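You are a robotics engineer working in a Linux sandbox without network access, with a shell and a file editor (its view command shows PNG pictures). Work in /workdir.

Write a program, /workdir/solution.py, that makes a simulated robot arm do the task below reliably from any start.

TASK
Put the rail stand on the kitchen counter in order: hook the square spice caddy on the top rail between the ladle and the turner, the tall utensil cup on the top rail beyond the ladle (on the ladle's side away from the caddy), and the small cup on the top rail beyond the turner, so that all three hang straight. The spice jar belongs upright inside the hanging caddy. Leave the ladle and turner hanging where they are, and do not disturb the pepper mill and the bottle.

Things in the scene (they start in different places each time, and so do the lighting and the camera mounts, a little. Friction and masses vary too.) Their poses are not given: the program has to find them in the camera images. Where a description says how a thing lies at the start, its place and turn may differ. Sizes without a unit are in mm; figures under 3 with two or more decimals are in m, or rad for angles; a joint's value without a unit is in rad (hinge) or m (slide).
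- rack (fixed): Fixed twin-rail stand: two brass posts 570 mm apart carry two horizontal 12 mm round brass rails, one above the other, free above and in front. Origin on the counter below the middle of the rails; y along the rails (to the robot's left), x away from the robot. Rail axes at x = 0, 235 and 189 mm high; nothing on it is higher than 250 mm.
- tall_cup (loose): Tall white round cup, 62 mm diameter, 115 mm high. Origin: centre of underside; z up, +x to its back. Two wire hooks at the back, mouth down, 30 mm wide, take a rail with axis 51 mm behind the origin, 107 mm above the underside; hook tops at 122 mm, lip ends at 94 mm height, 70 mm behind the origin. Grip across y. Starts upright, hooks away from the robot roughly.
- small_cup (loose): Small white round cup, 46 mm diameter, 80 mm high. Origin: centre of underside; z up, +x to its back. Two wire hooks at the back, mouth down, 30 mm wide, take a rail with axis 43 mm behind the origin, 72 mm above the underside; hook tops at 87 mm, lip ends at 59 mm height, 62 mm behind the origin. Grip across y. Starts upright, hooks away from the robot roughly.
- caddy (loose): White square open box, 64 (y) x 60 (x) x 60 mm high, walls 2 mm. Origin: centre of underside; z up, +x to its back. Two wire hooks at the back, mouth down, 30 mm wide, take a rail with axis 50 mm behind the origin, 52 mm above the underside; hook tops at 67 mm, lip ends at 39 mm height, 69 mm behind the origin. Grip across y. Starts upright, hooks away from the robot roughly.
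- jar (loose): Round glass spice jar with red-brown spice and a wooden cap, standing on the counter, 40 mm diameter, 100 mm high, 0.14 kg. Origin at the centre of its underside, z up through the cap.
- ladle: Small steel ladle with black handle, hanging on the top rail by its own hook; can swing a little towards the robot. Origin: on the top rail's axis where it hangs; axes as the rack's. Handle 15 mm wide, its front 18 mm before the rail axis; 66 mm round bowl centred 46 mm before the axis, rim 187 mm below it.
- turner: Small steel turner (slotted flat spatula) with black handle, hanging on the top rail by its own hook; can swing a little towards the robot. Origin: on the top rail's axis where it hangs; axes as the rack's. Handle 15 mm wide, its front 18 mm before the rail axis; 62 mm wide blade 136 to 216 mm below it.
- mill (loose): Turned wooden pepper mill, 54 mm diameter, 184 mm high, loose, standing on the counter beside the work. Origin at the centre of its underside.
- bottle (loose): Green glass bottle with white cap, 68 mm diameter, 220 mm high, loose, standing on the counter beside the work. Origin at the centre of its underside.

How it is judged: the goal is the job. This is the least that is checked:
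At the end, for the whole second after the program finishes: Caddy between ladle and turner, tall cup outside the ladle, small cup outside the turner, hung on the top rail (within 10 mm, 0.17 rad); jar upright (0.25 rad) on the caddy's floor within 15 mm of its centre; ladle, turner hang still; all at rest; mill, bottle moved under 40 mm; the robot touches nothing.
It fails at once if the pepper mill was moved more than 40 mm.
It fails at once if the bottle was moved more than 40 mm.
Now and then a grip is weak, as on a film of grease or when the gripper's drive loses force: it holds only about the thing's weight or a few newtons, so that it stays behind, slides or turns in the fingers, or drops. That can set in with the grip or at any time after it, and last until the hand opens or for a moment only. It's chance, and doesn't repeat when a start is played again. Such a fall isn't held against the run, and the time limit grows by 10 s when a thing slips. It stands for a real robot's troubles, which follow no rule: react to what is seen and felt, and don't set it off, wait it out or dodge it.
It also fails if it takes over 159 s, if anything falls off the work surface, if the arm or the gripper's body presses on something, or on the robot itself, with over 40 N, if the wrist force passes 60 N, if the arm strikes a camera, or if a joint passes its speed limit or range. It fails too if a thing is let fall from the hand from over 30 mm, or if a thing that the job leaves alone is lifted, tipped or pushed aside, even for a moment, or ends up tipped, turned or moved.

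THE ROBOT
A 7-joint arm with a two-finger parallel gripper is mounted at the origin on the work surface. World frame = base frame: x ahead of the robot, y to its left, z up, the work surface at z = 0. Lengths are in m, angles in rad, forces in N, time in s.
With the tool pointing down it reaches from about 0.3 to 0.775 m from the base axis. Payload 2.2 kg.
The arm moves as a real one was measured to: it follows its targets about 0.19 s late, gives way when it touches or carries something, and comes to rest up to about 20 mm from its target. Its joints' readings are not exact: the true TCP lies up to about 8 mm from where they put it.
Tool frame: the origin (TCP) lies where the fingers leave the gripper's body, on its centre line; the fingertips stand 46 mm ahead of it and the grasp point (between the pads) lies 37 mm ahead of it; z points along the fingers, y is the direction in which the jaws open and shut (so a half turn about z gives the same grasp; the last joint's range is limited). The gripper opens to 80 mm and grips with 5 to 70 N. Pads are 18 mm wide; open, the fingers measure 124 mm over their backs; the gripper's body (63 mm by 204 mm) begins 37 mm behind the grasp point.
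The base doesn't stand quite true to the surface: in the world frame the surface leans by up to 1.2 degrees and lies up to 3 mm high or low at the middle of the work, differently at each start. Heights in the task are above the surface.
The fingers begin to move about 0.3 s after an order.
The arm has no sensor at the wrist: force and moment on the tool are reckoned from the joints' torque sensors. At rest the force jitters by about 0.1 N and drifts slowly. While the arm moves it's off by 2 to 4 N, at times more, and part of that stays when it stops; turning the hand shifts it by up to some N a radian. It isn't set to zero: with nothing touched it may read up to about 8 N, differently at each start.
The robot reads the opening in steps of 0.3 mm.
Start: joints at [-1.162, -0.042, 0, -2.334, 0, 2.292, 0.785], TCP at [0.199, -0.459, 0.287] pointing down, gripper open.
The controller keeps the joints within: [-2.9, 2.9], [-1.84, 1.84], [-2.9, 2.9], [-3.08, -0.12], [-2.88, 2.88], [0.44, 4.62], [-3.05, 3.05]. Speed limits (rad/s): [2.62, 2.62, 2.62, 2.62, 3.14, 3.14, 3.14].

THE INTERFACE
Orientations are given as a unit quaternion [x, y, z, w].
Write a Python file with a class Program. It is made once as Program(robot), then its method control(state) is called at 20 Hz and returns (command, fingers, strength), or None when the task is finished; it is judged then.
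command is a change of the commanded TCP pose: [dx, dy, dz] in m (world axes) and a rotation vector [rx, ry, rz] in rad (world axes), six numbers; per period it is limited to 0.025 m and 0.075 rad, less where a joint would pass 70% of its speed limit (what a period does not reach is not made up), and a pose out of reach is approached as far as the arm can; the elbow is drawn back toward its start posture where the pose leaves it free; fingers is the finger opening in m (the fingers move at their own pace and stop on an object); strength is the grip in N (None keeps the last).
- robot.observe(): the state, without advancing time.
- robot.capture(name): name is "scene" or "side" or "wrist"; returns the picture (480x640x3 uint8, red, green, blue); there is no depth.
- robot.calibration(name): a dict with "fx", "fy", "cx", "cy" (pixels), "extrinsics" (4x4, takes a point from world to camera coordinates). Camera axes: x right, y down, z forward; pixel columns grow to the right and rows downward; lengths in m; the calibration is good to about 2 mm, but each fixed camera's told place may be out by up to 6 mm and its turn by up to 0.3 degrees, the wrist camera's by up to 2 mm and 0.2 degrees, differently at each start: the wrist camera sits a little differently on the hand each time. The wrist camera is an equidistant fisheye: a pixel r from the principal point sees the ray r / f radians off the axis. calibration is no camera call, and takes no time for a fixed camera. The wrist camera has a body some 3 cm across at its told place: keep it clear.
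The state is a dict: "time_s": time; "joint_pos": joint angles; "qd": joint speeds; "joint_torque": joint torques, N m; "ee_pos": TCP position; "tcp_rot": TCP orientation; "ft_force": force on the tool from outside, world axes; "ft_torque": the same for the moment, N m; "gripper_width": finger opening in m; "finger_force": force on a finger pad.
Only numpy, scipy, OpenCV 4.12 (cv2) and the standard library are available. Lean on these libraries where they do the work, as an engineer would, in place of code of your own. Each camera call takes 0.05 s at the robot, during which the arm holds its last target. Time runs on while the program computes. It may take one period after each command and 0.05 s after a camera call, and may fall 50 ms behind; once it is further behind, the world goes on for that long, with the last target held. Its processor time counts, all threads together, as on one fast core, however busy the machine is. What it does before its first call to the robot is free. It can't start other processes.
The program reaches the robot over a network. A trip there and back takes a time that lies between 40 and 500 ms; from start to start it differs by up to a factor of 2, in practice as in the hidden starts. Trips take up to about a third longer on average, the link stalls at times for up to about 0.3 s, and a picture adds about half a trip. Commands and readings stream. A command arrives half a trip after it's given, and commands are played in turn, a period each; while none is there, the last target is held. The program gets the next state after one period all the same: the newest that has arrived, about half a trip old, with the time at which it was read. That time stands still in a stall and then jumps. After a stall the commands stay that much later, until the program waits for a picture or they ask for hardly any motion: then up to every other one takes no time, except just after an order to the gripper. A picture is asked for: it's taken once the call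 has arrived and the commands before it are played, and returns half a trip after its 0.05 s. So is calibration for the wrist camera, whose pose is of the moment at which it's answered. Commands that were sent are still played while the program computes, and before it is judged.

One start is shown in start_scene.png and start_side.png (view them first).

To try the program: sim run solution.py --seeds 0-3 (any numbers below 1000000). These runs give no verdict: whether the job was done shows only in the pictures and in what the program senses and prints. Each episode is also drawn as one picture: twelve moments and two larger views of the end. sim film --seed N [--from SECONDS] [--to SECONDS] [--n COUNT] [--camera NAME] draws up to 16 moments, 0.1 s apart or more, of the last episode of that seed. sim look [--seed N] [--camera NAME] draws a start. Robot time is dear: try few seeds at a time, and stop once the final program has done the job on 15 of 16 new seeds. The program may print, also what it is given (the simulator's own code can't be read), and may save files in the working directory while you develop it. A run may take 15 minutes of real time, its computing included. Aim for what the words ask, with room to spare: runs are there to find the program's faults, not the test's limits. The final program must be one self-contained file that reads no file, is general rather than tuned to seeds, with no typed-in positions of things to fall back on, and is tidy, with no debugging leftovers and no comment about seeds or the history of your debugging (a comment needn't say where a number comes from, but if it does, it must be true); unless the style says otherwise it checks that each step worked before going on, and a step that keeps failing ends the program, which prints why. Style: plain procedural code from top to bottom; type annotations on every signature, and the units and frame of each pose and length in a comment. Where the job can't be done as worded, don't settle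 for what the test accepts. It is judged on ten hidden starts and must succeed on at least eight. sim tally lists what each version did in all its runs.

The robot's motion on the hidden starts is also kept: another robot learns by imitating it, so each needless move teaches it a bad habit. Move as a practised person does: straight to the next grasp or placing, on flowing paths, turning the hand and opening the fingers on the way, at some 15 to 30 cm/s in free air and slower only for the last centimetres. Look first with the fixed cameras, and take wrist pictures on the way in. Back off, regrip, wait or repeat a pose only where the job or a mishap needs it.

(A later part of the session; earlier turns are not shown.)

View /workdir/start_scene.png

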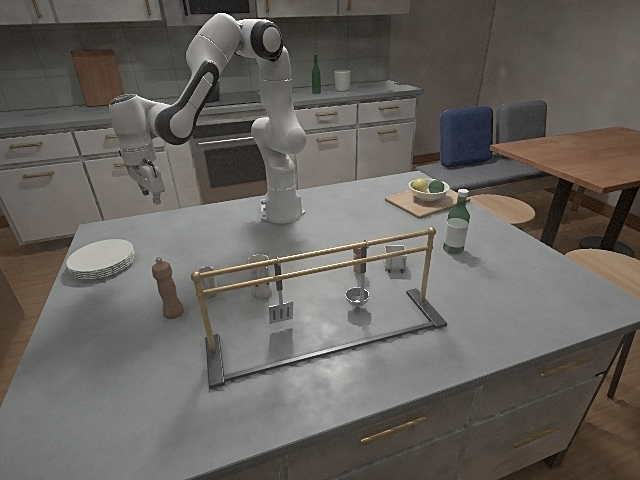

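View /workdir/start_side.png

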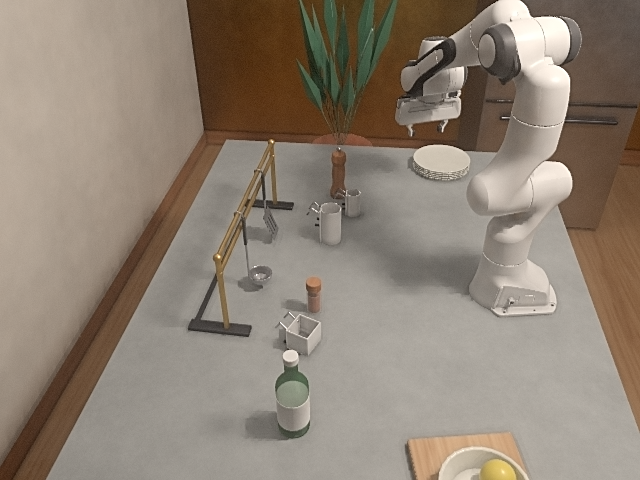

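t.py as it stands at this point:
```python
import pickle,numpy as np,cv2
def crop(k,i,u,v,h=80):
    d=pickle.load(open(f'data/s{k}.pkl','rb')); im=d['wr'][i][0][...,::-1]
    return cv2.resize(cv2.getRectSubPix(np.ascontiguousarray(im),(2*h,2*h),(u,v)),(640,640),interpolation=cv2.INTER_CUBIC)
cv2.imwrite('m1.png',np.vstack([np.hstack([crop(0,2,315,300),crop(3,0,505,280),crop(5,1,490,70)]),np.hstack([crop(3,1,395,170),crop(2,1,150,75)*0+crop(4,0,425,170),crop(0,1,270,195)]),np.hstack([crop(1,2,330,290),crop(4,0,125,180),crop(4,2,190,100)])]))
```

```bash
cd /workdir; cat > p1.py <<'E'
"""Hang two cups and a caddy on a rail stand, and stand a spice jar in the caddy.

Units: m, rad, s, N. A pose is a 4x4 matrix that takes points from a thing's own frame to the
world (robot base) frame, unless its comment names another frame. Things are found by matching
edge models of them to the pictures: roughly in the fixed cameras, then finely in one wrist
picture before each grasp and each placing.
"""
import itertools
from dataclasses import dataclass, field
from typing import Any, Callable, Generator, Optional

import cv2
import numpy as np
from scipy import ndimage, optimize
from scipy.spatial.transform import Rotation

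Array = np.ndarray

# ---------------------------------------------------------------------------------------------
# Sizes
# ---------------------------------------------------------------------------------------------
HOOKED = ("tall_cup", "small_cup", "caddy")
# Per thing, in m in its own frame: height, half depth (x), half width (y).
HEIGHT = {"tall_cup": 0.115, "small_cup": 0.080, "caddy": 0.060, "jar": 0.100, "mill": 0.184, "bottle": 0.220}
HALF_X = {"tall_cup": 0.031, "small_cup": 0.023, "caddy": 0.030, "jar": 0.020, "mill": 0.027, "bottle": 0.034}
HALF_Y = {**HALF_X, "caddy": 0.032}
HOOK_Y = {"tall_cup": 0.017, "small_cup": 0.012, "caddy": 0.020}  # m, each hook from the middle
# Where the rail's axis lies in a hanging thing, m in the thing's frame.
SEAT = {name: np.array([HALF_X[name] + 0.020, 0.0, HEIGHT[name] - 0.008]) for name in HOOKED}
TOP_RAIL, LOW_RAIL, RAIL_RADIUS, POST_Y = 0.235, 0.189, 0.006, 0.285  # m, rack frame


# ---------------------------------------------------------------------------------------------
# Poses
# ---------------------------------------------------------------------------------------------
def pose_at(x: Any = 0.0, y: Any = 0.0, z: Any = 0.0, yaw: Any = 0.0, pitch: Any = 0.0, roll: Any = 0.0) -> Array:
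    """Pose (..., 4, 4) from a place in m and z-y-x angles in rad; the arguments broadcast."""
    values = np.stack(np.broadcast_arrays(x, y, z, yaw, pitch, roll), -1).astype(float)
    flat = values.reshape(-1, 6)
    poses = np.tile(np.eye(4), (len(flat), 1, 1))
    poses[:, :3, :3] = Rotation.from_euler("ZYX", flat[:, 3:]).as_matrix()
    poses[:, :3, 3] = flat[:, :3]
    return poses.reshape(values.shape[:-1] + (4, 4))


def apply(pose: Array, points: Any) -> Array:
    """Take points (..., 3), in m, from the pose's own frame to the frame it is given in."""
    return np.asarray(points) @ pose[:3, :3].T + pose[:3, 3]


def yaw_of(pose: Array) -> float:
    """Heading of the pose's x axis about z, rad."""
    return float(np.arctan2(pose[1, 0], pose[0, 0]))


def tilt_of(pose: Array) -> float:
    """Angle of the pose's z axis from the z axis of the frame it is given in, rad."""
    return float(np.arccos(np.clip(pose[2, 2], -1.0, 1.0)))


# ---------------------------------------------------------------------------------------------
# Edge models. A model is an array with one row per edge sample, in the thing's frame:
#   0:3 a point on the axis of a rod (m), 3:6 the rod's direction, 6 its radius (m), whose sign
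#   picks one of the two outlines, 7 contrast (+1: the rod is higher in its channel than its
#   surroundings, -1: lower, 0: either), 8 channel, 9:12 the side it can be seen from, or zero.
# ---------------------------------------------------------------------------------------------
LIGHT, RED, YELLOW = 0, 1, 2  # channels: log of brightness, of red / green, of green / blue


def rod(start: Any, end: Any, count: int, radius: float = 0.0, contrast: int = 0, channel: int = LIGHT,
        facing: Any = (0, 0, 0)) -> Array:
    """Model of a straight rod, or of a plain edge if the radius is zero; m, thing's frame."""
    start, end = np.array(start, float), np.array(end, float)
    along = (end - start) / np.linalg.norm(end - start)
    return np.array([[*(start + (end - start) * (i + 0.5) / count), *along, r, contrast, channel, *facing]
                     for i in range(count) for r in ((radius, -radius) if radius else (0.0,))], np.float32)


def ring(radius: float, z: float, count: int, wire: float = 0.0, contrast: int = 0, channel: int = LIGHT,
         seen_from: int = 0, x: float = 0.0) -> Array:
    """Model of a level circle round (x, 0, z); m, thing's frame.

    seen_from is +1 to keep only the half that is near the camera, -1 for the far half.
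    """
    rows = []
    for angle in np.arange(count) * 2 * np.pi / count:
        out = np.array([np.cos(angle), np.sin(angle), 0.0])
        point, along = radius * out + [x, 0, z], np.array([out[1], -out[0], 0.0]) * 1e-3
        rows.append(rod(point - along, point + along, 1, wire, contrast, channel, seen_from * out))
    return np.vstack(rows)


def rim_model(name: str, count: int) -> Array:
    """The top of a thing: a bright rim, or the outline of the jar's cap."""
    a, b, h = HALF_X[name] - 0.001, HALF_Y[name] - 0.001, HEIGHT[name]  # m, middle of the wall
    if name == "jar":
        return np.vstack([ring(HALF_X[name], h, count), ring(HALF_X[name], h, count, 0.0, 1, RED, -1)])
    if name != "caddy":
        return ring(a, h, count, 0.001, 1)
    corners = [(a, b, h), (-a, b, h), (-a, -b, h), (a, -b, h)]
    return np.vstack([rod(corners[i - 1], corners[i], count // 4, 0.001, 1) for i in range(4)])


def wall_model(name: str) -> Array:
    """The upright outlines of a thing and the near edge of its foot."""
    a, b, h = HALF_X[name], HALF_Y[name], HEIGHT[name]  # m
    if name == "jar":
        return np.vstack([rod((0, 0, 0.005), (0, 0, 0.065), 4, 0.017, 1, RED),
                          rod((0, 0, 0.080), (0, 0, h), 3, a, 1, RED), ring(0.017, 0.004, 8, 0.0, -1, RED, 1)])
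    if name != "caddy":
        return np.vstack([rod((0, 0, 0), (0, 0, h), round(h / 0.014), a), ring(a, 0.0, 16, seen_from=1)])
    corners = np.array([(a, b, 0), (-a, b, 0), (-a, -b, 0), (a, -b, 0)])
    feet = [rod(corners[i - 1], corners[i], 4, facing=corners[i - 1] + corners[i]) for i in range(4)]
    return np.vstack(feet + [rod(c, c + (0, 0, h), 4, facing=c + (0, 0, 0.03)) for c in corners])


def hook_model(name: str) -> Array:
    """The two wire hooks and the two black bumpers under them."""
    x, _, z = SEAT[name]  # m, thing's frame
    rows = []
    for y in (HOOK_Y[name], -HOOK_Y[name]):
        top = (x, y, z + 0.013)
        rows += [rod((x - 0.015, y, z - 0.006), top, 4, 0.002), rod(top, (x + 0.018, y, z - 0.011), 4, 0.002),
                 rod((x - 0.016, y, z - 0.046), (x - 0.007, y, z - 0.046), 4, 0.004, -1, facing=(1, 0, 0.7))]
    return np.vstack(rows)


def bystander_model(name: str) -> Array:
    """The coloured outline of the mill or the bottle."""
    if name == "mill":
        return np.vstack([rod((0, 0, 0), (0, 0, 0.17), 14, 0.023, 1, RED), ring(0.027, 0.0, 12, 0.0, -1, RED, 1)])
    return np.vstack([rod((0, 0, 0), (0, 0, 0.14), 8, 0.034), rod((0, 0, 0.11), (0, 0, 0.14), 3, 0.034, -1, RED),
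                      rod((0, 0, 0.165), (0, 0, 0.2), 5, 0.013, -1, RED), ring(0.034, 0.0, 12, 0.0, 1, RED, 1)])


def rack_model(count: int) -> Array:
    """The brass rails and posts."""
    rails = [rod((0, -POST_Y, z), (0, POST_Y, z), count, RAIL_RADIUS, 1, YELLOW) for z in (TOP_RAIL, LOW_RAIL)]
    posts = [rod((0, y, 0.01), (0, y, TOP_RAIL), count // 2, 0.007, 1, YELLOW) for y in (-POST_Y, POST_Y)]
    return np.vstack(rails + posts)


# Models of the hanging utensils; m, origin on the top rail's axis, axes as the rack's.
HANDLE = rod((-0.013, 0, -0.012), (-0.013, 0, -0.075), 10, 0.0065, -1)
BOWL = ring(0.033, -0.187, 24, x=-0.046)


# ---------------------------------------------------------------------------------------------
# Matching models to pictures
# ---------------------------------------------------------------------------------------------
@dataclass
class View:
    """A picture with its camera."""
    channels: Array  # (3, rows, columns): LIGHT, RED, YELLOW
    lens: dict  # fx, fy, cx, cy in pixels
    camera: Array  # pose of the camera, world frame
    fisheye: bool
    slopes: dict = field(default_factory=dict)  # gradient images by (channel, blur in pixels)


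def make_view(picture: Array, lens: dict, camera: Array, fisheye: bool) -> View:
    """Wrap an RGB picture taken from the world pose `camera`."""
    red, green, blue = np.log(picture.astype(np.float32) + 12.0).transpose(2, 0, 1)
    return View(np.stack([(red + green + blue) / 3, red - green, green - blue]), lens, camera, fisheye)


def slope_image(view: View, channel: int, blur: float) -> Array:
    """Gradient (rows, columns, 2) of a channel blurred by `blur` pixels, softly capped at length 1."""
    if (channel, blur) not in view.slopes:
        smooth = cv2.GaussianBlur(view.channels[channel], (0, 0), blur)
        du, dv = (gradient * (blur / 8) for gradient in
                  (cv2.Sobel(smooth, cv2.CV_32F, 1, 0), cv2.Sobel(smooth, cv2.CV_32F, 0, 1)))
        length = np.sqrt(du * du + dv * dv + (0.035 if channel == LIGHT else 0.03) ** 2)
        view.slopes[channel, blur] = cv2.merge([du / length, dv / length])
    return view.slopes[channel, blur]


def to_pixels(view: View, x: Array, y: Array, z: Array) -> tuple[Array, Array]:
    """Column and row of points given in m in the camera's frame."""
    if view.fisheye:
        off_axis = np.sqrt(x * x + y * y) + 1e-9
        scale = np.arctan2(off_axis, z) / off_axis
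    else:
        scale = 1.0 / np.maximum(z, 1e-3)
    return x * scale * view.lens["fx"] + view.lens["cx"], y * scale * view.lens["fy"] + view.lens["cy"]


def trace(view: View, model: Array, poses: Array, blur: float) -> tuple[Array, Array, Array, Array, Array]:
    """Draw a model at world poses (N, 4, 4).

    Returns (N, samples) arrays: column, row, the two parts of the unit normal that points into
    the rod in the picture, and whether the sample can be seen.
    """
    local = (np.linalg.inv(view.camera) @ poses).astype(np.float32)  # camera frame
    turn = local[:, :3, :3].transpose(1, 0, 2)
    point = turn @ model[:, 0:3].T + local[:, :3, 3].T[..., None]
    along = turn @ model[:, 3:6].T
    seen = ((turn @ model[:, 9:12].T) * point).sum(0) <= 0
    across = point - along * (point * along).sum(0)  # from the camera square onto the rod's axis
    reach = np.sqrt((across * across).sum(0)) + 1e-9
    across /= reach
    side = np.sign(model[:, 6])
    least = np.sqrt((point * point).sum(0)) * np.float32(blur / view.lens["fx"])
    radius = np.maximum(np.abs(model[:, 6]), least) * np.abs(side)
    sine = np.minimum(radius / reach, 1.0)
    seen &= sine < 0.9
    point = point + radius * (side * np.sqrt(1 - sine * sine) * np.cross(along, across, axis=0) - sine * across)
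    u, v = to_pixels(view, *point)
    u2, v2 = to_pixels(view, *(point + 0.002 * along))
    scale = np.where(side < 0, -1, 1).astype(np.float32) / (np.hypot(u2 - u, v2 - v) + 1e-6)
    seen &= (u > 1) & (u < 638) & (v > 1) & (v < 478)
    return u, v, (v - v2) * scale, (u2 - u) * scale, seen


def match(view: View, model: Array, poses: Array, blur: float) -> Array:
    """How well a model fits the picture at each world pose (..., 4, 4): 0 for chance, 1 at best."""
    flat = poses.reshape(-1, 4, 4)
    scores = []
    for first in range(0, len(flat), 400):
        u, v, normal_u, normal_v, seen = trace(view, model, flat[first:first + 400], blur)
        slope = np.empty(u.shape + (2,), np.float32)
        for channel in np.unique(model[:, 8]):
            picked = model[:, 8] == channel
            slope[:, picked] = cv2.remap(slope_image(view, int(channel), blur), u[:, picked], v[:, picked],
                                         cv2.INTER_LINEAR)
        right = slope[..., 0] * normal_u + slope[..., 1] * normal_v
        wrong = slope[..., 1] * normal_u - slope[..., 0] * normal_v
        fits = np.where(model[:, 7] == 0, right * right - wrong * wrong, model[:, 7] * right * np.abs(right))
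        scores.append((fits * seen).sum(1) / np.maximum(seen.sum(1), 0.5 * len(model)))
    return np.concatenate(scores).reshape(poses.shape[:-2])


def span(half: float, step: float) -> Array:
    """Evenly spaced values from -half to half, zero among them."""
    return np.arange(-round(half / step), round(half / step) + 1) * step


def scan(views: list[View], model: Array, pose: Array, blur: float, **offsets: Array) -> tuple[Array, float]:
    """Best world pose and its score on a grid of offsets (arguments of pose_at) from `pose`."""
    grids = np.meshgrid(*offsets.values(), indexing="ij")
    poses = (pose @ pose_at(**dict(zip(offsets, grids)))).reshape(-1, 4, 4)
    scores = np.mean([match(view, model, poses, blur) for view in views], 0)
    return poses[scores.argmax()], float(scores.max())


def polish(views: list[View], model: Array, pose: Array, blur: float, **steps: float) -> tuple[Array, float]:
    """Climb from `pose` to the best world pose nearby; `steps` names the free offsets and their scale."""
    scale = np.array(list(steps.values()))
    probes = np.vstack([np.zeros(len(scale)), 0.1 * np.eye(len(scale)), -0.1 * np.eye(len(scale))])

    def moved(offsets: Array) -> Array:
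        return pose @ pose_at(**dict(zip(steps, (offsets * scale).T)))

    def cost(offsets: Array) -> tuple[float, Array]:
        costs = -np.mean([match(view, model, moved(offsets + probes), blur) for view in views], 0)
        return float(costs[0]), (costs[1:1 + len(scale)] - costs[1 + len(scale):]).astype(float) / 0.2

    best = optimize.minimize(cost, np.zeros(len(scale)), jac=True, method="L-BFGS-B",
                             bounds=[(-6, 6)] * len(scale), options={"maxfun": 25, "ftol": 1e-4})
    return moved(best.x), -float(best.fun)

E
cat > p2.py <<'E'

# ---------------------------------------------------------------------------------------------
# Finding the things
# ---------------------------------------------------------------------------------------------
def find_rack(views: list[View]) -> tuple[Array, float]:
    """World pose of the rack, looked for all over the arm's reach, and its score."""
    rack, _ = scan(views, rack_model(6), pose_at(0.65), 4.0,
                   x=span(0.15, 0.015), y=span(0.15, 0.02), yaw=span(0.4, 0.05))
    rack, _ = polish(views, rack_model(24), rack, 3.0, x=0.005, y=0.005, z=0.002, yaw=0.02)
    return polish(views, rack_model(24), rack, 1.5, x=0.003, y=0.003, z=0.002, yaw=0.01)


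def find_utensils(views: list[View], rack: Array) -> tuple[float, float, float]:
    """Places of the ladle and the turner along the rail (m, rack frame), and the fainter one's score."""
    ys = span(POST_Y - 0.05, 0.002)
    racks = [polish([view], rack_model(24), rack, 1.5, x=0.003, y=0.003, yaw=0.005, roll=0.005)[0] for view in views]
    handles = match(views[0], HANDLE, racks[0] @ pose_at(y=ys, z=TOP_RAIL), 1.0)
    first = handles.argmax()
    second = np.where(np.abs(ys - ys[first]) > 0.09, handles, -1).argmax()
    bowls = [sum(scan([view], BOWL, seen @ pose_at(y=ys[i], z=TOP_RAIL), 0.8, x=span(0.008, 0.002),
                      y=span(0.008, 0.002))[1] for view, seen in zip(views, racks)) for i in (first, second)]
    ladle, turner = (first, second) if bowls[0] > bowls[1] else (second, first)
    #D print('   bowls',np.round(bowls,2),np.round(handles[[first,second]],2), np.round(np.where((np.abs(ys - ys[first]) > 0.03)&(np.abs(ys - ys[second]) > 0.03), handles, -1).max(),2))
    return float(ys[ladle]), float(ys[turner]), float(handles[second])


def busy_places(view: View, places: Array, height: float) -> Array:
    """Whether the picture has edges where a thing of this height (m) would show at world places (..., 3)."""
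    energy = sum((slope_image(view, channel, 1.0) ** 2).sum(2) for channel in (LIGHT, RED))
    local = apply(np.linalg.inv(view.camera), places + [0, 0, 0.7 * height]).astype(np.float32)
    u, v = to_pixels(view, *np.moveaxis(local, -1, 0))
    return cv2.remap(cv2.blur(energy, (21, 21)), u, v, cv2.INTER_LINEAR) > 0.12


def find_standing(views: list[View], name: str, rack: Array, taken: list[Array]) -> tuple[Array, float]:
    """World pose and score of a thing that stands on the counter, away from the world poses `taken`.

    Each camera is allowed its own small shift, because their calibrations do not quite agree.
    """
    bystander = name in ("mill", "bottle")
    step, blur = (0.008, 2.0) if bystander else (0.004, 1.0)  # m, pixels
    model = bystander_model(name) if bystander else np.vstack([rim_model(name, 16), wall_model(name)])
    x, y = np.meshgrid(np.arange(0.24, 0.76, step), span(0.56 if bystander else 0.46, step), indexing="ij")
    places = np.stack([x, y, np.full_like(x, rack[2, 3])], -1)  # m, world
    free = np.all([busy_places(view, places, HEIGHT[name]) for view in views], 0)
    if not bystander:
        free &= apply(np.linalg.inv(rack), places)[..., 0] < -0.03
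    for other in taken:
        free &= np.hypot(x - other[0, 3], y - other[1, 3]) > 0.045
    yaws = np.arange(6) * np.pi / 12 if name == "caddy" else np.zeros(1)
    poses = pose_at(*places[free].T[..., None], yaws)
    scores = np.zeros((len(views),) + x.shape + yaws.shape)
    for view, score in zip(views, scores):
        score[free] = match(view, model, poses, blur)
    slack = 3 if bystander else 5  # cells
    joint = ndimage.maximum_filter(scores, (1, slack, slack, 1)).mean(0) + 0.1 * scores.mean(0)
    i, j, k = np.unravel_index(joint.argmax(), joint.shape)
    #D far=np.hypot(x-x[i,j],y-y[i,j])>0.04; LAST[name]=(joint.max(),joint[far].max(),free.sum())
    fits = [scan([view], model, pose_at(*places[i, j], yaws[k]), blur, x=span(0.012, step / 2), y=span(0.012, step / 2))
            for view in views]
    pose = np.mean([fit for fit, _ in fits], 0)
    if name in HOOKED:
        outward = np.arctan2(y[i, j], x[i, j])
        turns = np.arange(4) * np.pi / 2 if name == "caddy" else span(np.pi, 0.08)
        hooks = sum(match(view, hook_model(name), fit @ pose_at(yaw=turns), 0.7) for view, (fit, _) in zip(views, fits))
        pose = pose @ pose_at(yaw=turns[(hooks + 0.15 * np.cos(yaws[k] + turns - outward / 2)).argmax()])
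    return pose, float(np.mean([score for _, score in fits]))

E
cat > dev.py <<'E'
import pickle,numpy as np,cv2,time,os
np.set_printoptions(precision=3,suppress=True,linewidth=200)
LAST={}
src=''.join(open(f).read() for f in ['p1.py','p2.py','p3.py'] if os.path.exists(f)).replace('#D ','')
exec(src)
def load(k):
    d=pickle.load(open(f'data/s{k}.pkl','rb'))
    V=[make_view(d[n],d[n+'_cal'],np.linalg.inv(d[n+'_cal']['extrinsics']),False) for n in ['scene','side']]
    W=[make_view(w[0],w[1],np.linalg.inv(w[1]['extrinsics']),True) for w in d['wr']]
    return d,V,W
def big(im,s): return cv2.resize(np.ascontiguousarray(im[...,::-1]),None,fx=s,fy=s,interpolation=cv2.INTER_CUBIC)
def draw(im,s,view,model,pose,col=(0,0,255),normals=False):
    u,v,a,b,seen=trace(view,model,pose[None],0.5)
    for uu,vv,aa,bb in zip(u[seen],v[seen],a[seen],b[seen]):
        p=(int((uu+.5)*s),int((vv+.5)*s)); cv2.circle(im,p,1,col,-1)
        if normals: cv2.line(im,p,(int(p[0]+6*aa),int(p[1]+6*bb)),(255,0,0))
E
cat > t.py <<'E'
from dev import *
import sys
out=[];res={}
for k in range(24):
    d,V,W=load(k);t=time.process_time()
    rack,s=find_rack(V); t1=time.process_time()-t
    l,tu,su=find_utensils(V,rack)
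    print(k,'rack',rack[:3,3],round(yaw_of(rack),2),round(s,2),round(l,3),round(tu,3),round(t1,2))
    P={}
    for n in ['bottle','mill','jar','tall_cup','caddy','small_cup']:
        P[n],s=find_standing(V,n,rack,list(P.values()))
        print('    ',n,P[n][:2,3],round(yaw_of(P[n]),2),round(s,2),np.array(LAST[n]))
    print('   t',time.process_time()-t); res[k]=(rack,l,tu,P)
    ims=[]
    for v,n in zip(V,['scene','side']):
        im=big(d[n],2); draw(im,2,v,rack_model(12),rack,(255,0,0))
        draw(im,2,v,BOWL,rack@pose_at(y=l,z=TOP_RAIL),(0,255,0))
        for (n2,p),c in zip(P.items(),[(0,0,255),(255,0,0),(0,255,0),(0,0,255),(255,0,255),(255,128,0)]):
            draw(im,2,v,bystander_model(n2) if n2 in('mill','bottle') else np.vstack([rim_model(n2,16),wall_model(n2)]+([hook_model(n2)] if n2 in HOOKED else [])),p,c)
        ims.append(im)
    out.append(ims[1][240:880,340:820])
pickle.dump(res,open('res.pkl','wb'))
for j in range(2): cv2.imwrite(f'm{j+1}.png',np.vstack([np.hstack(out[12*j+4*r:12*j+4*r+4]) for r in range(3)]))
E
export OMP_NUM_THREADS=1 OPENBLAS_NUM_THREADS=1; python3 t.py
```

View /workdir/m1.png

```text
   bowls [0.9  0.34] [0.63 0.62] 0.29
0 rack [ 0.68  -0.07   0.003] -0.1 0.71 -0.1 0.122 0.18
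     bottle [0.526 0.466] 0.0 0.48 [   0.519    0.387 3987.   ]
     mill [ 0.522 -0.474] 0.0 0.58 [   0.617    0.427 3772.   ]
     jar [ 0.411 -0.13 ] 0.0 0.47 [   0.487    0.215 8704.   ]
     tall_cup [0.503 0.031] -0.16 0.28 [   0.281    0.189 8188.   ]
     caddy [ 0.523 -0.035] 0.0 0.21 [   0.216    0.21  7902.   ]
     small_cup [ 0.518 -0.087] 0.24 0.24 [   0.239    0.209 7596.   ]
   t 2.092386361
   bowls [1.1  0.24] [0.8  0.78] 0.4
1 rack [ 0.659 -0.01  -0.009] 0.09 0.71 -0.122 0.11 0.16
     bottle [ 0.542 -0.448] 0.0 0.37 [   0.389    0.369 4110.   ]
     mill [0.55  0.464] 0.0 0.64 [   0.665    0.558 4103.   ]
     jar [ 0.425 -0.001] 0.0 0.37 [   0.402    0.267 8733.   ]
     tall_cup [0.505 0.175] -0.4 0.43 [   0.402    0.244 8495.   ]
     caddy [ 0.477 -0.455] 0.0 0.27 [   0.277    0.27  7757.   ]
     small_cup [ 0.467 -0.388] 0.48 0.44 [   0.448    0.263 7650.   ]
   t 2.0600928629999995
   bowls [0.88 0.39] [0.74 0.73] 0.46
2 rack [ 0.686 -0.111  0.   ] -0.08 0.7 -0.11 0.114 0.12
     bottle [ 0.548 -0.458] 0.0 0.43 [   0.445    0.266 3958.   ]
     mill [0.508 0.44 ] 0.0 0.6 [   0.647    0.517 3768.   ]
     jar [0.477 0.15 ] 0.0 0.38 [   0.404    0.206 9794.   ]
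     tall_cup [ 0.499 -0.075] 0.8 0.37 [   0.382    0.281 9400.   ]
     caddy [0.53  0.239] 0.0 0.31 [   0.325    0.246 8824.   ]
     small_cup [ 0.399 -0.327] -0.72 0.36 [   0.374    0.199 8490.   ]
   t 1.7162486929999998
   bowls [0.39 1.09] [0.73 0.72] 0.2
3 rack [ 0.685 -0.021 -0.002] 0.02 0.7 -0.12 0.11 0.12
     bottle [ 0.524 -0.488] 0.0 0.35 [   0.352    0.276 3990.   ]
     mill [0.43  0.518] 0.0 0.53 [   0.552    0.514 3888.   ]
     jar [0.374 0.334] 0.0 0.42 [   0.441    0.242 9786.   ]
     tall_cup [ 0.353 -0.337] -0.8 0.34 [   0.344    0.206 9310.   ]
     caddy [ 0.552 -0.189] -0.79 0.31 [   0.321    0.219 9114.   ]
     small_cup [0.441 0.105] 0.56 0.33 [   0.335    0.247 8747.   ]
   t 1.7424343750000002
   bowls [0.32 1.04] [0.79 0.65] 0.2
4 rack [0.694 0.031 0.003] -0.08 0.72 -0.11 0.11 0.14
     bottle [0.572 0.484] 0.0 0.4 [   0.434    0.332 3613.   ]
     mill [ 0.548 -0.436] 0.0 0.53 [   0.571    0.316 3498.   ]
     jar [ 0.452 -0.014] 0.0 0.4 [   0.412    0.216 7852.   ]
     tall_cup [0.57  0.391] 0.48 0.3 [   0.291    0.254 7480.   ]
     caddy [ 0.446 -0.271] 0.0 0.28 [   0.277    0.233 7240.   ]
     small_cup [0.613 0.369] -0.4 0.2 [   0.212    0.211 6727.   ]
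   t 1.6032505009999998
   bowls [1.28 0.49] [0.79 0.77] 0.23
5 rack [ 0.706 -0.003 -0.002] -0.04 0.77 0.108 -0.102 0.18
     bottle [0.542 0.452] 0.0 0.42 [   0.44     0.312 3676.   ]
     mill [ 0.512 -0.488] 0.0 0.56 [   0.557    0.352 3462.   ]
     jar [0.442 0.385] 0.0 0.47 [   0.499    0.25  9176.   ]
     tall_cup [0.521 0.06 ] 0.16 0.33 [   0.326    0.228 8587.   ]
     caddy [ 0.383 -0.309] 0.26 0.36 [   0.364    0.228 8582.   ]
     small_cup [ 0.504 -0.153] 0.24 0.33 [   0.307    0.248 8210.   ]
   t 2.1027478260000017
   bowls [0.87 0.4 ] [0.78 0.71] 0.27
6 rack [ 0.691 -0.088 -0.   ] -0.03 0.71 0.114 -0.12 0.18
     bottle [0.532 0.474] 0.0 0.33 [   0.33     0.329 3862.   ]
     mill [ 0.53  -0.436] 0.0 0.63 [   0.636    0.448 3709.   ]
     jar [0.414 0.086] 0.0 0.46 [   0.486    0.207 9695.   ]
     tall_cup [0.394 0.35 ] -0.32 0.44 [   0.459    0.199 9190.   ]
     caddy [ 0.49  -0.198] 0.0 0.3 [   0.261    0.216 8859.   ]
     small_cup [ 0.555 -0.37 ] 0.0 0.35 [   0.379    0.195 8601.   ]
   t 2.3059207880000017
   bowls [1.1  0.26] [0.68 0.65] 0.22
7 rack [0.684 0.011 0.006] -0.05 0.74 -0.114 0.118 0.17
     bottle [ 0.55  -0.476] 0.0 0.4 [   0.4      0.244 3972.   ]
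     mill [0.538 0.414] 0.0 0.46 [   0.474    0.407 3859.   ]
     jar [ 0.386 -0.37 ] 0.0 0.41 [    0.419     0.259 10828.   ]
     tall_cup [0.465 0.098] 0.88 0.35 [    0.361     0.217 10314.   ]
     caddy [ 0.502 -0.113] 0.0 0.37 [    0.373     0.211 10106.   ]
     small_cup [0.464 0.301] -0.88 0.34 [   0.325    0.226 9745.   ]
   t 2.1988106019999982
   bowls [0.7  0.26] [0.83 0.81] 0.34
8 rack [ 0.597 -0.055 -0.01 ] 0.06 0.65 0.112 -0.112 0.18
     bottle [ 0.512 -0.484] 0.0 0.4 [   0.401    0.362 4251.   ]
     mill [0.452 0.45 ] 0.0 0.52 [   0.551    0.415 4130.   ]
     jar [ 0.354 -0.256] 0.0 0.42 [   0.405    0.194 8972.   ]
     tall_cup [0.432 0.034] 0.32 0.39 [   0.349    0.211 8598.   ]
     caddy [0.449 0.271] 0.26 0.29 [   0.278    0.264 8060.   ]
     small_cup [ 0.424 -0.109] -0.4 0.31 [   0.325    0.221 7719.   ]
   t 2.0341863919999987
   bowls [0.81 0.37] [0.79 0.72] 0.3
9 rack [ 0.694 -0.002 -0.001] 0.06 0.65 0.118 -0.116 0.14
     bottle [0.498 0.47 ] 0.0 0.4 [   0.42     0.364 3478.   ]
     mill [ 0.478 -0.452] 0.0 0.57 [   0.607    0.326 3238.   ]
     jar [ 0.541 -0.223] 0.0 0.39 [   0.343    0.219 7659.   ]
     tall_cup [0.473 0.042] 0.24 0.33 [   0.316    0.209 7331.   ]
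     caddy [0.336 0.28 ] -0.52 0.25 [   0.253    0.231 6654.   ]
     small_cup [ 0.483 -0.095] 0.48 0.33 [   0.308    0.211 6384.   ]
   t 1.6478071740000004
   bowls [0.31 1.1 ] [0.79 0.75] 0.24
10 rack [ 0.692 -0.099 -0.005] -0.07 0.69 -0.104 0.104 0.14
     bottle [ 0.486 -0.498] 0.0 0.38 [   0.404    0.289 3958.   ]
     mill [0.452 0.462] 0.0 0.51 [   0.53     0.374 3842.   ]
     jar [ 0.372 -0.285] 0.0 0.44 [   0.468    0.192 9334.   ]
     tall_cup [0.477 0.207] -1.44 0.36 [   0.348    0.222 9100.   ]
     caddy [0.524 0.041] -0.26 0.27 [   0.288    0.22  8420.   ]
     small_cup [ 0.496 -0.088] 0.08 0.4 [   0.441    0.224 8044.   ]
   t 1.698142403000002
   bowls [0.43 0.87] [0.77 0.73] 0.2
11 rack [ 0.639 -0.049  0.003] -0.09 0.69 0.116 -0.114 0.15
     bottle [ 0.52  -0.504] 0.0 0.51 [   0.505    0.306 4236.   ]
     mill [0.546 0.456] 0.0 0.58 [   0.633    0.606 4262.   ]
     jar [ 0.404 -0.379] 0.0 0.52 [   0.542    0.289 9253.   ]
     tall_cup [ 0.478 -0.183] -0.4 0.41 [   0.387    0.23  9021.   ]
     caddy [ 0.485 -0.257] 1.57 0.21 [   0.195    0.185 8032.   ]
     small_cup [0.464 0.141] -0.08 0.23 [   0.237    0.189 7928.   ]
   t 2.026627542
   bowls [0.29 0.98] [0.78 0.73] 0.25
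12 rack [0.703 0.001 0.001] -0.06 0.78 -0.108 0.104 0.15
     bottle [ 0.442 -0.404] 0.0 0.49 [   0.513    0.302 4226.   ]
     mill [0.566 0.498] 0.0 0.62 [   0.672    0.609 4031.   ]
     jar [ 0.559 -0.262] 0.0 0.4 [    0.433     0.316 11555.   ]
     tall_cup [0.448 0.27 ] 0.32 0.4 [    0.359     0.233 10992.   ]
     caddy [ 0.412 -0.141] 0.26 0.23 [    0.243     0.229 11159.   ]
     small_cup [0.569 0.068] -0.32 0.44 [    0.466     0.265 10596.   ]
   t 2.4849674440000022
   bowls [0.3  0.96] [0.81 0.8 ] 0.44
13 rack [ 0.645 -0.021 -0.004] -0.05 0.73 -0.102 0.12 0.14
     bottle [0.514 0.498] 0.0 0.43 [   0.449    0.383 3713.   ]
     mill [ 0.42  -0.428] 0.0 0.63 [   0.645    0.355 3632.   ]
     jar [ 0.424 -0.216] 0.0 0.43 [   0.468    0.239 7981.   ]
     tall_cup [0.517 0.206] 0.4 0.34 [   0.346    0.215 7657.   ]
     caddy [ 0.449 -0.114] -0.79 0.24 [   0.251    0.223 7074.   ]
     small_cup [0.41  0.401] 0.08 0.34 [   0.349    0.219 6723.   ]
   t 1.8267732690000003
   bowls [1.32 0.26] [0.76 0.72] 0.16
14 rack [ 0.611 -0.113  0.005] 0.08 0.63 0.11 -0.112 0.14
     bottle [ 0.618 -0.414] 0.0 0.43 [   0.44     0.394 4098.   ]
     mill [ 0.58  -0.462] 0.0 0.59 [   0.611    0.433 4041.   ]
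     jar [ 0.474 -0.271] 0.0 0.18 [   0.196    0.186 8762.   ]
     tall_cup [ 0.478 -0.179] -0.96 0.19 [   0.191    0.187 8361.   ]
     caddy [ 0.421 -0.093] 0.0 0.39 [   0.418    0.248 7823.   ]
     small_cup [0.438 0.135] 0.16 0.39 [   0.409    0.242 7557.   ]
   t 1.9262837990000001
   bowls [1.   0.23] [0.81 0.77] 0.25
15 rack [ 0.626  0.118 -0.006] -0.1 0.74 0.106 -0.102 0.14
     bottle [ 0.554 -0.188] 0.0 0.3 [   0.308    0.3   3977.   ]
     mill [ 0.516 -0.454] 0.0 0.54 [   0.587    0.366 4047.   ]
     jar [0.456 0.187] 0.0 0.41 [   0.438    0.226 8108.   ]
     tall_cup [ 0.519 -0.3  ] 0.32 0.44 [   0.455    0.3   7631.   ]
     caddy [0.505 0.313] 0.26 0.32 [   0.3      0.255 7385.   ]
     small_cup [ 0.447 -0.064] 0.4 0.4 [   0.425    0.256 6997.   ]
   t 1.5691022299999986
   bowls [0.99 0.27] [0.79 0.76] 0.22
16 rack [ 0.626  0.04  -0.003] -0.03 0.65 -0.106 0.102 0.15
     bottle [0.486 0.446] 0.0 0.42 [   0.435    0.339 4704.   ]
     mill [ 0.51  -0.454] 0.0 0.68 [   0.737    0.364 4517.   ]
     jar [0.463 0.08 ] 0.0 0.47 [    0.48      0.222 10280.   ]
     tall_cup [ 0.409 -0.201] 0.48 0.36 [   0.308    0.201 9955.   ]
     caddy [ 0.506 -0.252] 3.14 0.23 [   0.236    0.231 8916.   ]
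     small_cup [ 0.449 -0.221] -0.08 0.27 [   0.262    0.243 8866.   ]
   t 2.028164474999997
   bowls [1.31 0.41] [0.79 0.78] 0.24
17 rack [ 0.562 -0.102 -0.003] -0.03 0.63 0.108 -0.122 0.15
     bottle [ 0.522 -0.476] 0.0 0.44 [   0.434    0.317 3969.   ]
     mill [0.488 0.496] 0.0 0.6 [   0.643    0.484 3807.   ]
     jar [0.411 0.094] 0.0 0.41 [   0.438    0.222 7183.   ]
     tall_cup [ 0.416 -0.252] 0.08 0.36 [   0.389    0.321 6790.   ]
     caddy [0.421 0.295] -0.26 0.33 [   0.303    0.26  6392.   ]
     small_cup [ 0.493 -0.098] 0.8 0.4 [   0.415    0.229 5989.   ]
   t 1.7216652490000044
   bowls [0.43 0.88] [0.84 0.79] 0.17
18 rack [ 0.617 -0.089 -0.004] -0.09 0.68 0.114 -0.12 0.17
     bottle [0.466 0.498] 0.0 0.33 [   0.346    0.319 4403.   ]
     mill [ 0.458 -0.474] 0.0 0.56 [   0.577    0.443 4416.   ]
     jar [0.505 0.06 ] 0.0 0.37 [    0.403     0.235 10795.   ]
     tall_cup [ 0.319 -0.368] -0.4 0.34 [    0.341     0.203 10467.   ]
     caddy [ 0.48  -0.048] -0.52 0.24 [   0.253    0.25  9678.   ]
     small_cup [0.422 0.232] 0.8 0.42 [   0.441    0.232 9513.   ]
   t 2.326862700999996
   bowls [0.45 1.14] [0.77 0.76] 0.43
19 rack [ 0.708 -0.049  0.008] -0.08 0.75 0.114 -0.106 0.12
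     bottle [0.456 0.458] 0.0 0.39 [   0.428    0.35  4238.   ]
     mill [ 0.562 -0.436] 0.0 0.57 [   0.602    0.438 4095.   ]
     jar [0.43  0.289] 0.0 0.37 [    0.369     0.222 10570.   ]
     tall_cup [0.519 0.014] -0.08 0.44 [    0.457     0.263 10415.   ]
     caddy [ 0.528 -0.144] -0.26 0.32 [   0.32     0.269 9358.   ]
     small_cup [ 0.371 -0.362] 0.08 0.43 [   0.427    0.207 9173.   ]
   t 1.6799394810000052
   bowls [0.48 0.85] [0.77 0.76] 0.31
20 rack [0.651 0.066 0.004] 0.0 0.65 0.1 -0.116 0.13
     bottle [0.458 0.438] 0.0 0.27 [   0.263    0.255 4567.   ]
     mill [ 0.564 -0.432] 0.0 0.61 [   0.629    0.428 4404.   ]
     jar [ 0.549 -0.346] 0.0 0.41 [    0.435     0.183 10682.   ]
     tall_cup [0.539 0.033] 0.24 0.36 [    0.382     0.188 10223.   ]
     caddy [0.388 0.269] -0.26 0.28 [    0.279     0.273 10235.   ]
     small_cup [ 0.415 -0.124] 0.4 0.35 [   0.368    0.207 9618.   ]
   t 2.2178459160000017
   bowls [0.5  1.25] [0.71 0.7 ] 0.18
21 rack [ 0.69  -0.031 -0.003] -0.08 0.78 0.124 -0.108 0.15
     bottle [0.468 0.454] 0.0 0.42 [   0.425    0.259 3804.   ]
     mill [ 0.49  -0.498] 0.0 0.52 [   0.563    0.363 3859.   ]
     jar [0.389 0.323] 0.0 0.44 [    0.485     0.201 10752.   ]
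     tall_cup [ 0.459 -0.373] -0.4 0.41 [    0.429     0.211 10350.   ]
     caddy [ 0.478 -0.193] -0.52 0.26 [   0.255    0.217 9891.   ]
     small_cup [0.535 0.168] -0.56 0.38 [   0.385    0.241 9527.   ]
   t 2.221623808000004
   bowls [0.76 0.29] [0.68 0.66] 0.19
22 rack [ 0.636 -0.001 -0.003] 0.03 0.6 0.122 -0.112 0.15
     bottle [ 0.542 -0.456] 0.0 0.35 [   0.382    0.286 4199.   ]
     mill [0.522 0.5  ] 0.0 0.53 [   0.573    0.543 4203.   ]
     jar [ 0.476 -0.003] 0.0 0.36 [    0.387     0.239 10410.   ]
     tall_cup [ 0.428 -0.314] -0.08 0.39 [    0.42      0.184 10161.   ]
     caddy [0.432 0.334] 0.26 0.29 [   0.298    0.215 9439.   ]
     small_cup [0.412 0.085] -0.08 0.38 [   0.389    0.219 9091.   ]
   t 2.1957607540000055
   bowls [0.18 1.08] [0.79 0.75] 0.39
23 rack [0.62  0.086 0.002] -0.07 0.75 -0.112 0.118 0.12
     bottle [ 0.512 -0.494] 0.0 0.37 [   0.374    0.277 3855.   ]
     mill [0.514 0.478] 0.0 0.53 [   0.568    0.507 3729.   ]
     jar [0.456 0.169] 0.0 0.42 [   0.443    0.252 8322.   ]
     tall_cup [ 0.416 -0.174] -0.16 0.34 [   0.358    0.186 7926.   ]
     caddy [ 0.445 -0.283] -0.79 0.22 [   0.231    0.202 7441.   ]
     small_cup [0.393 0.245] 0.88 0.33 [   0.282    0.227 7089.   ]
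   t 1.7789555730000046
```

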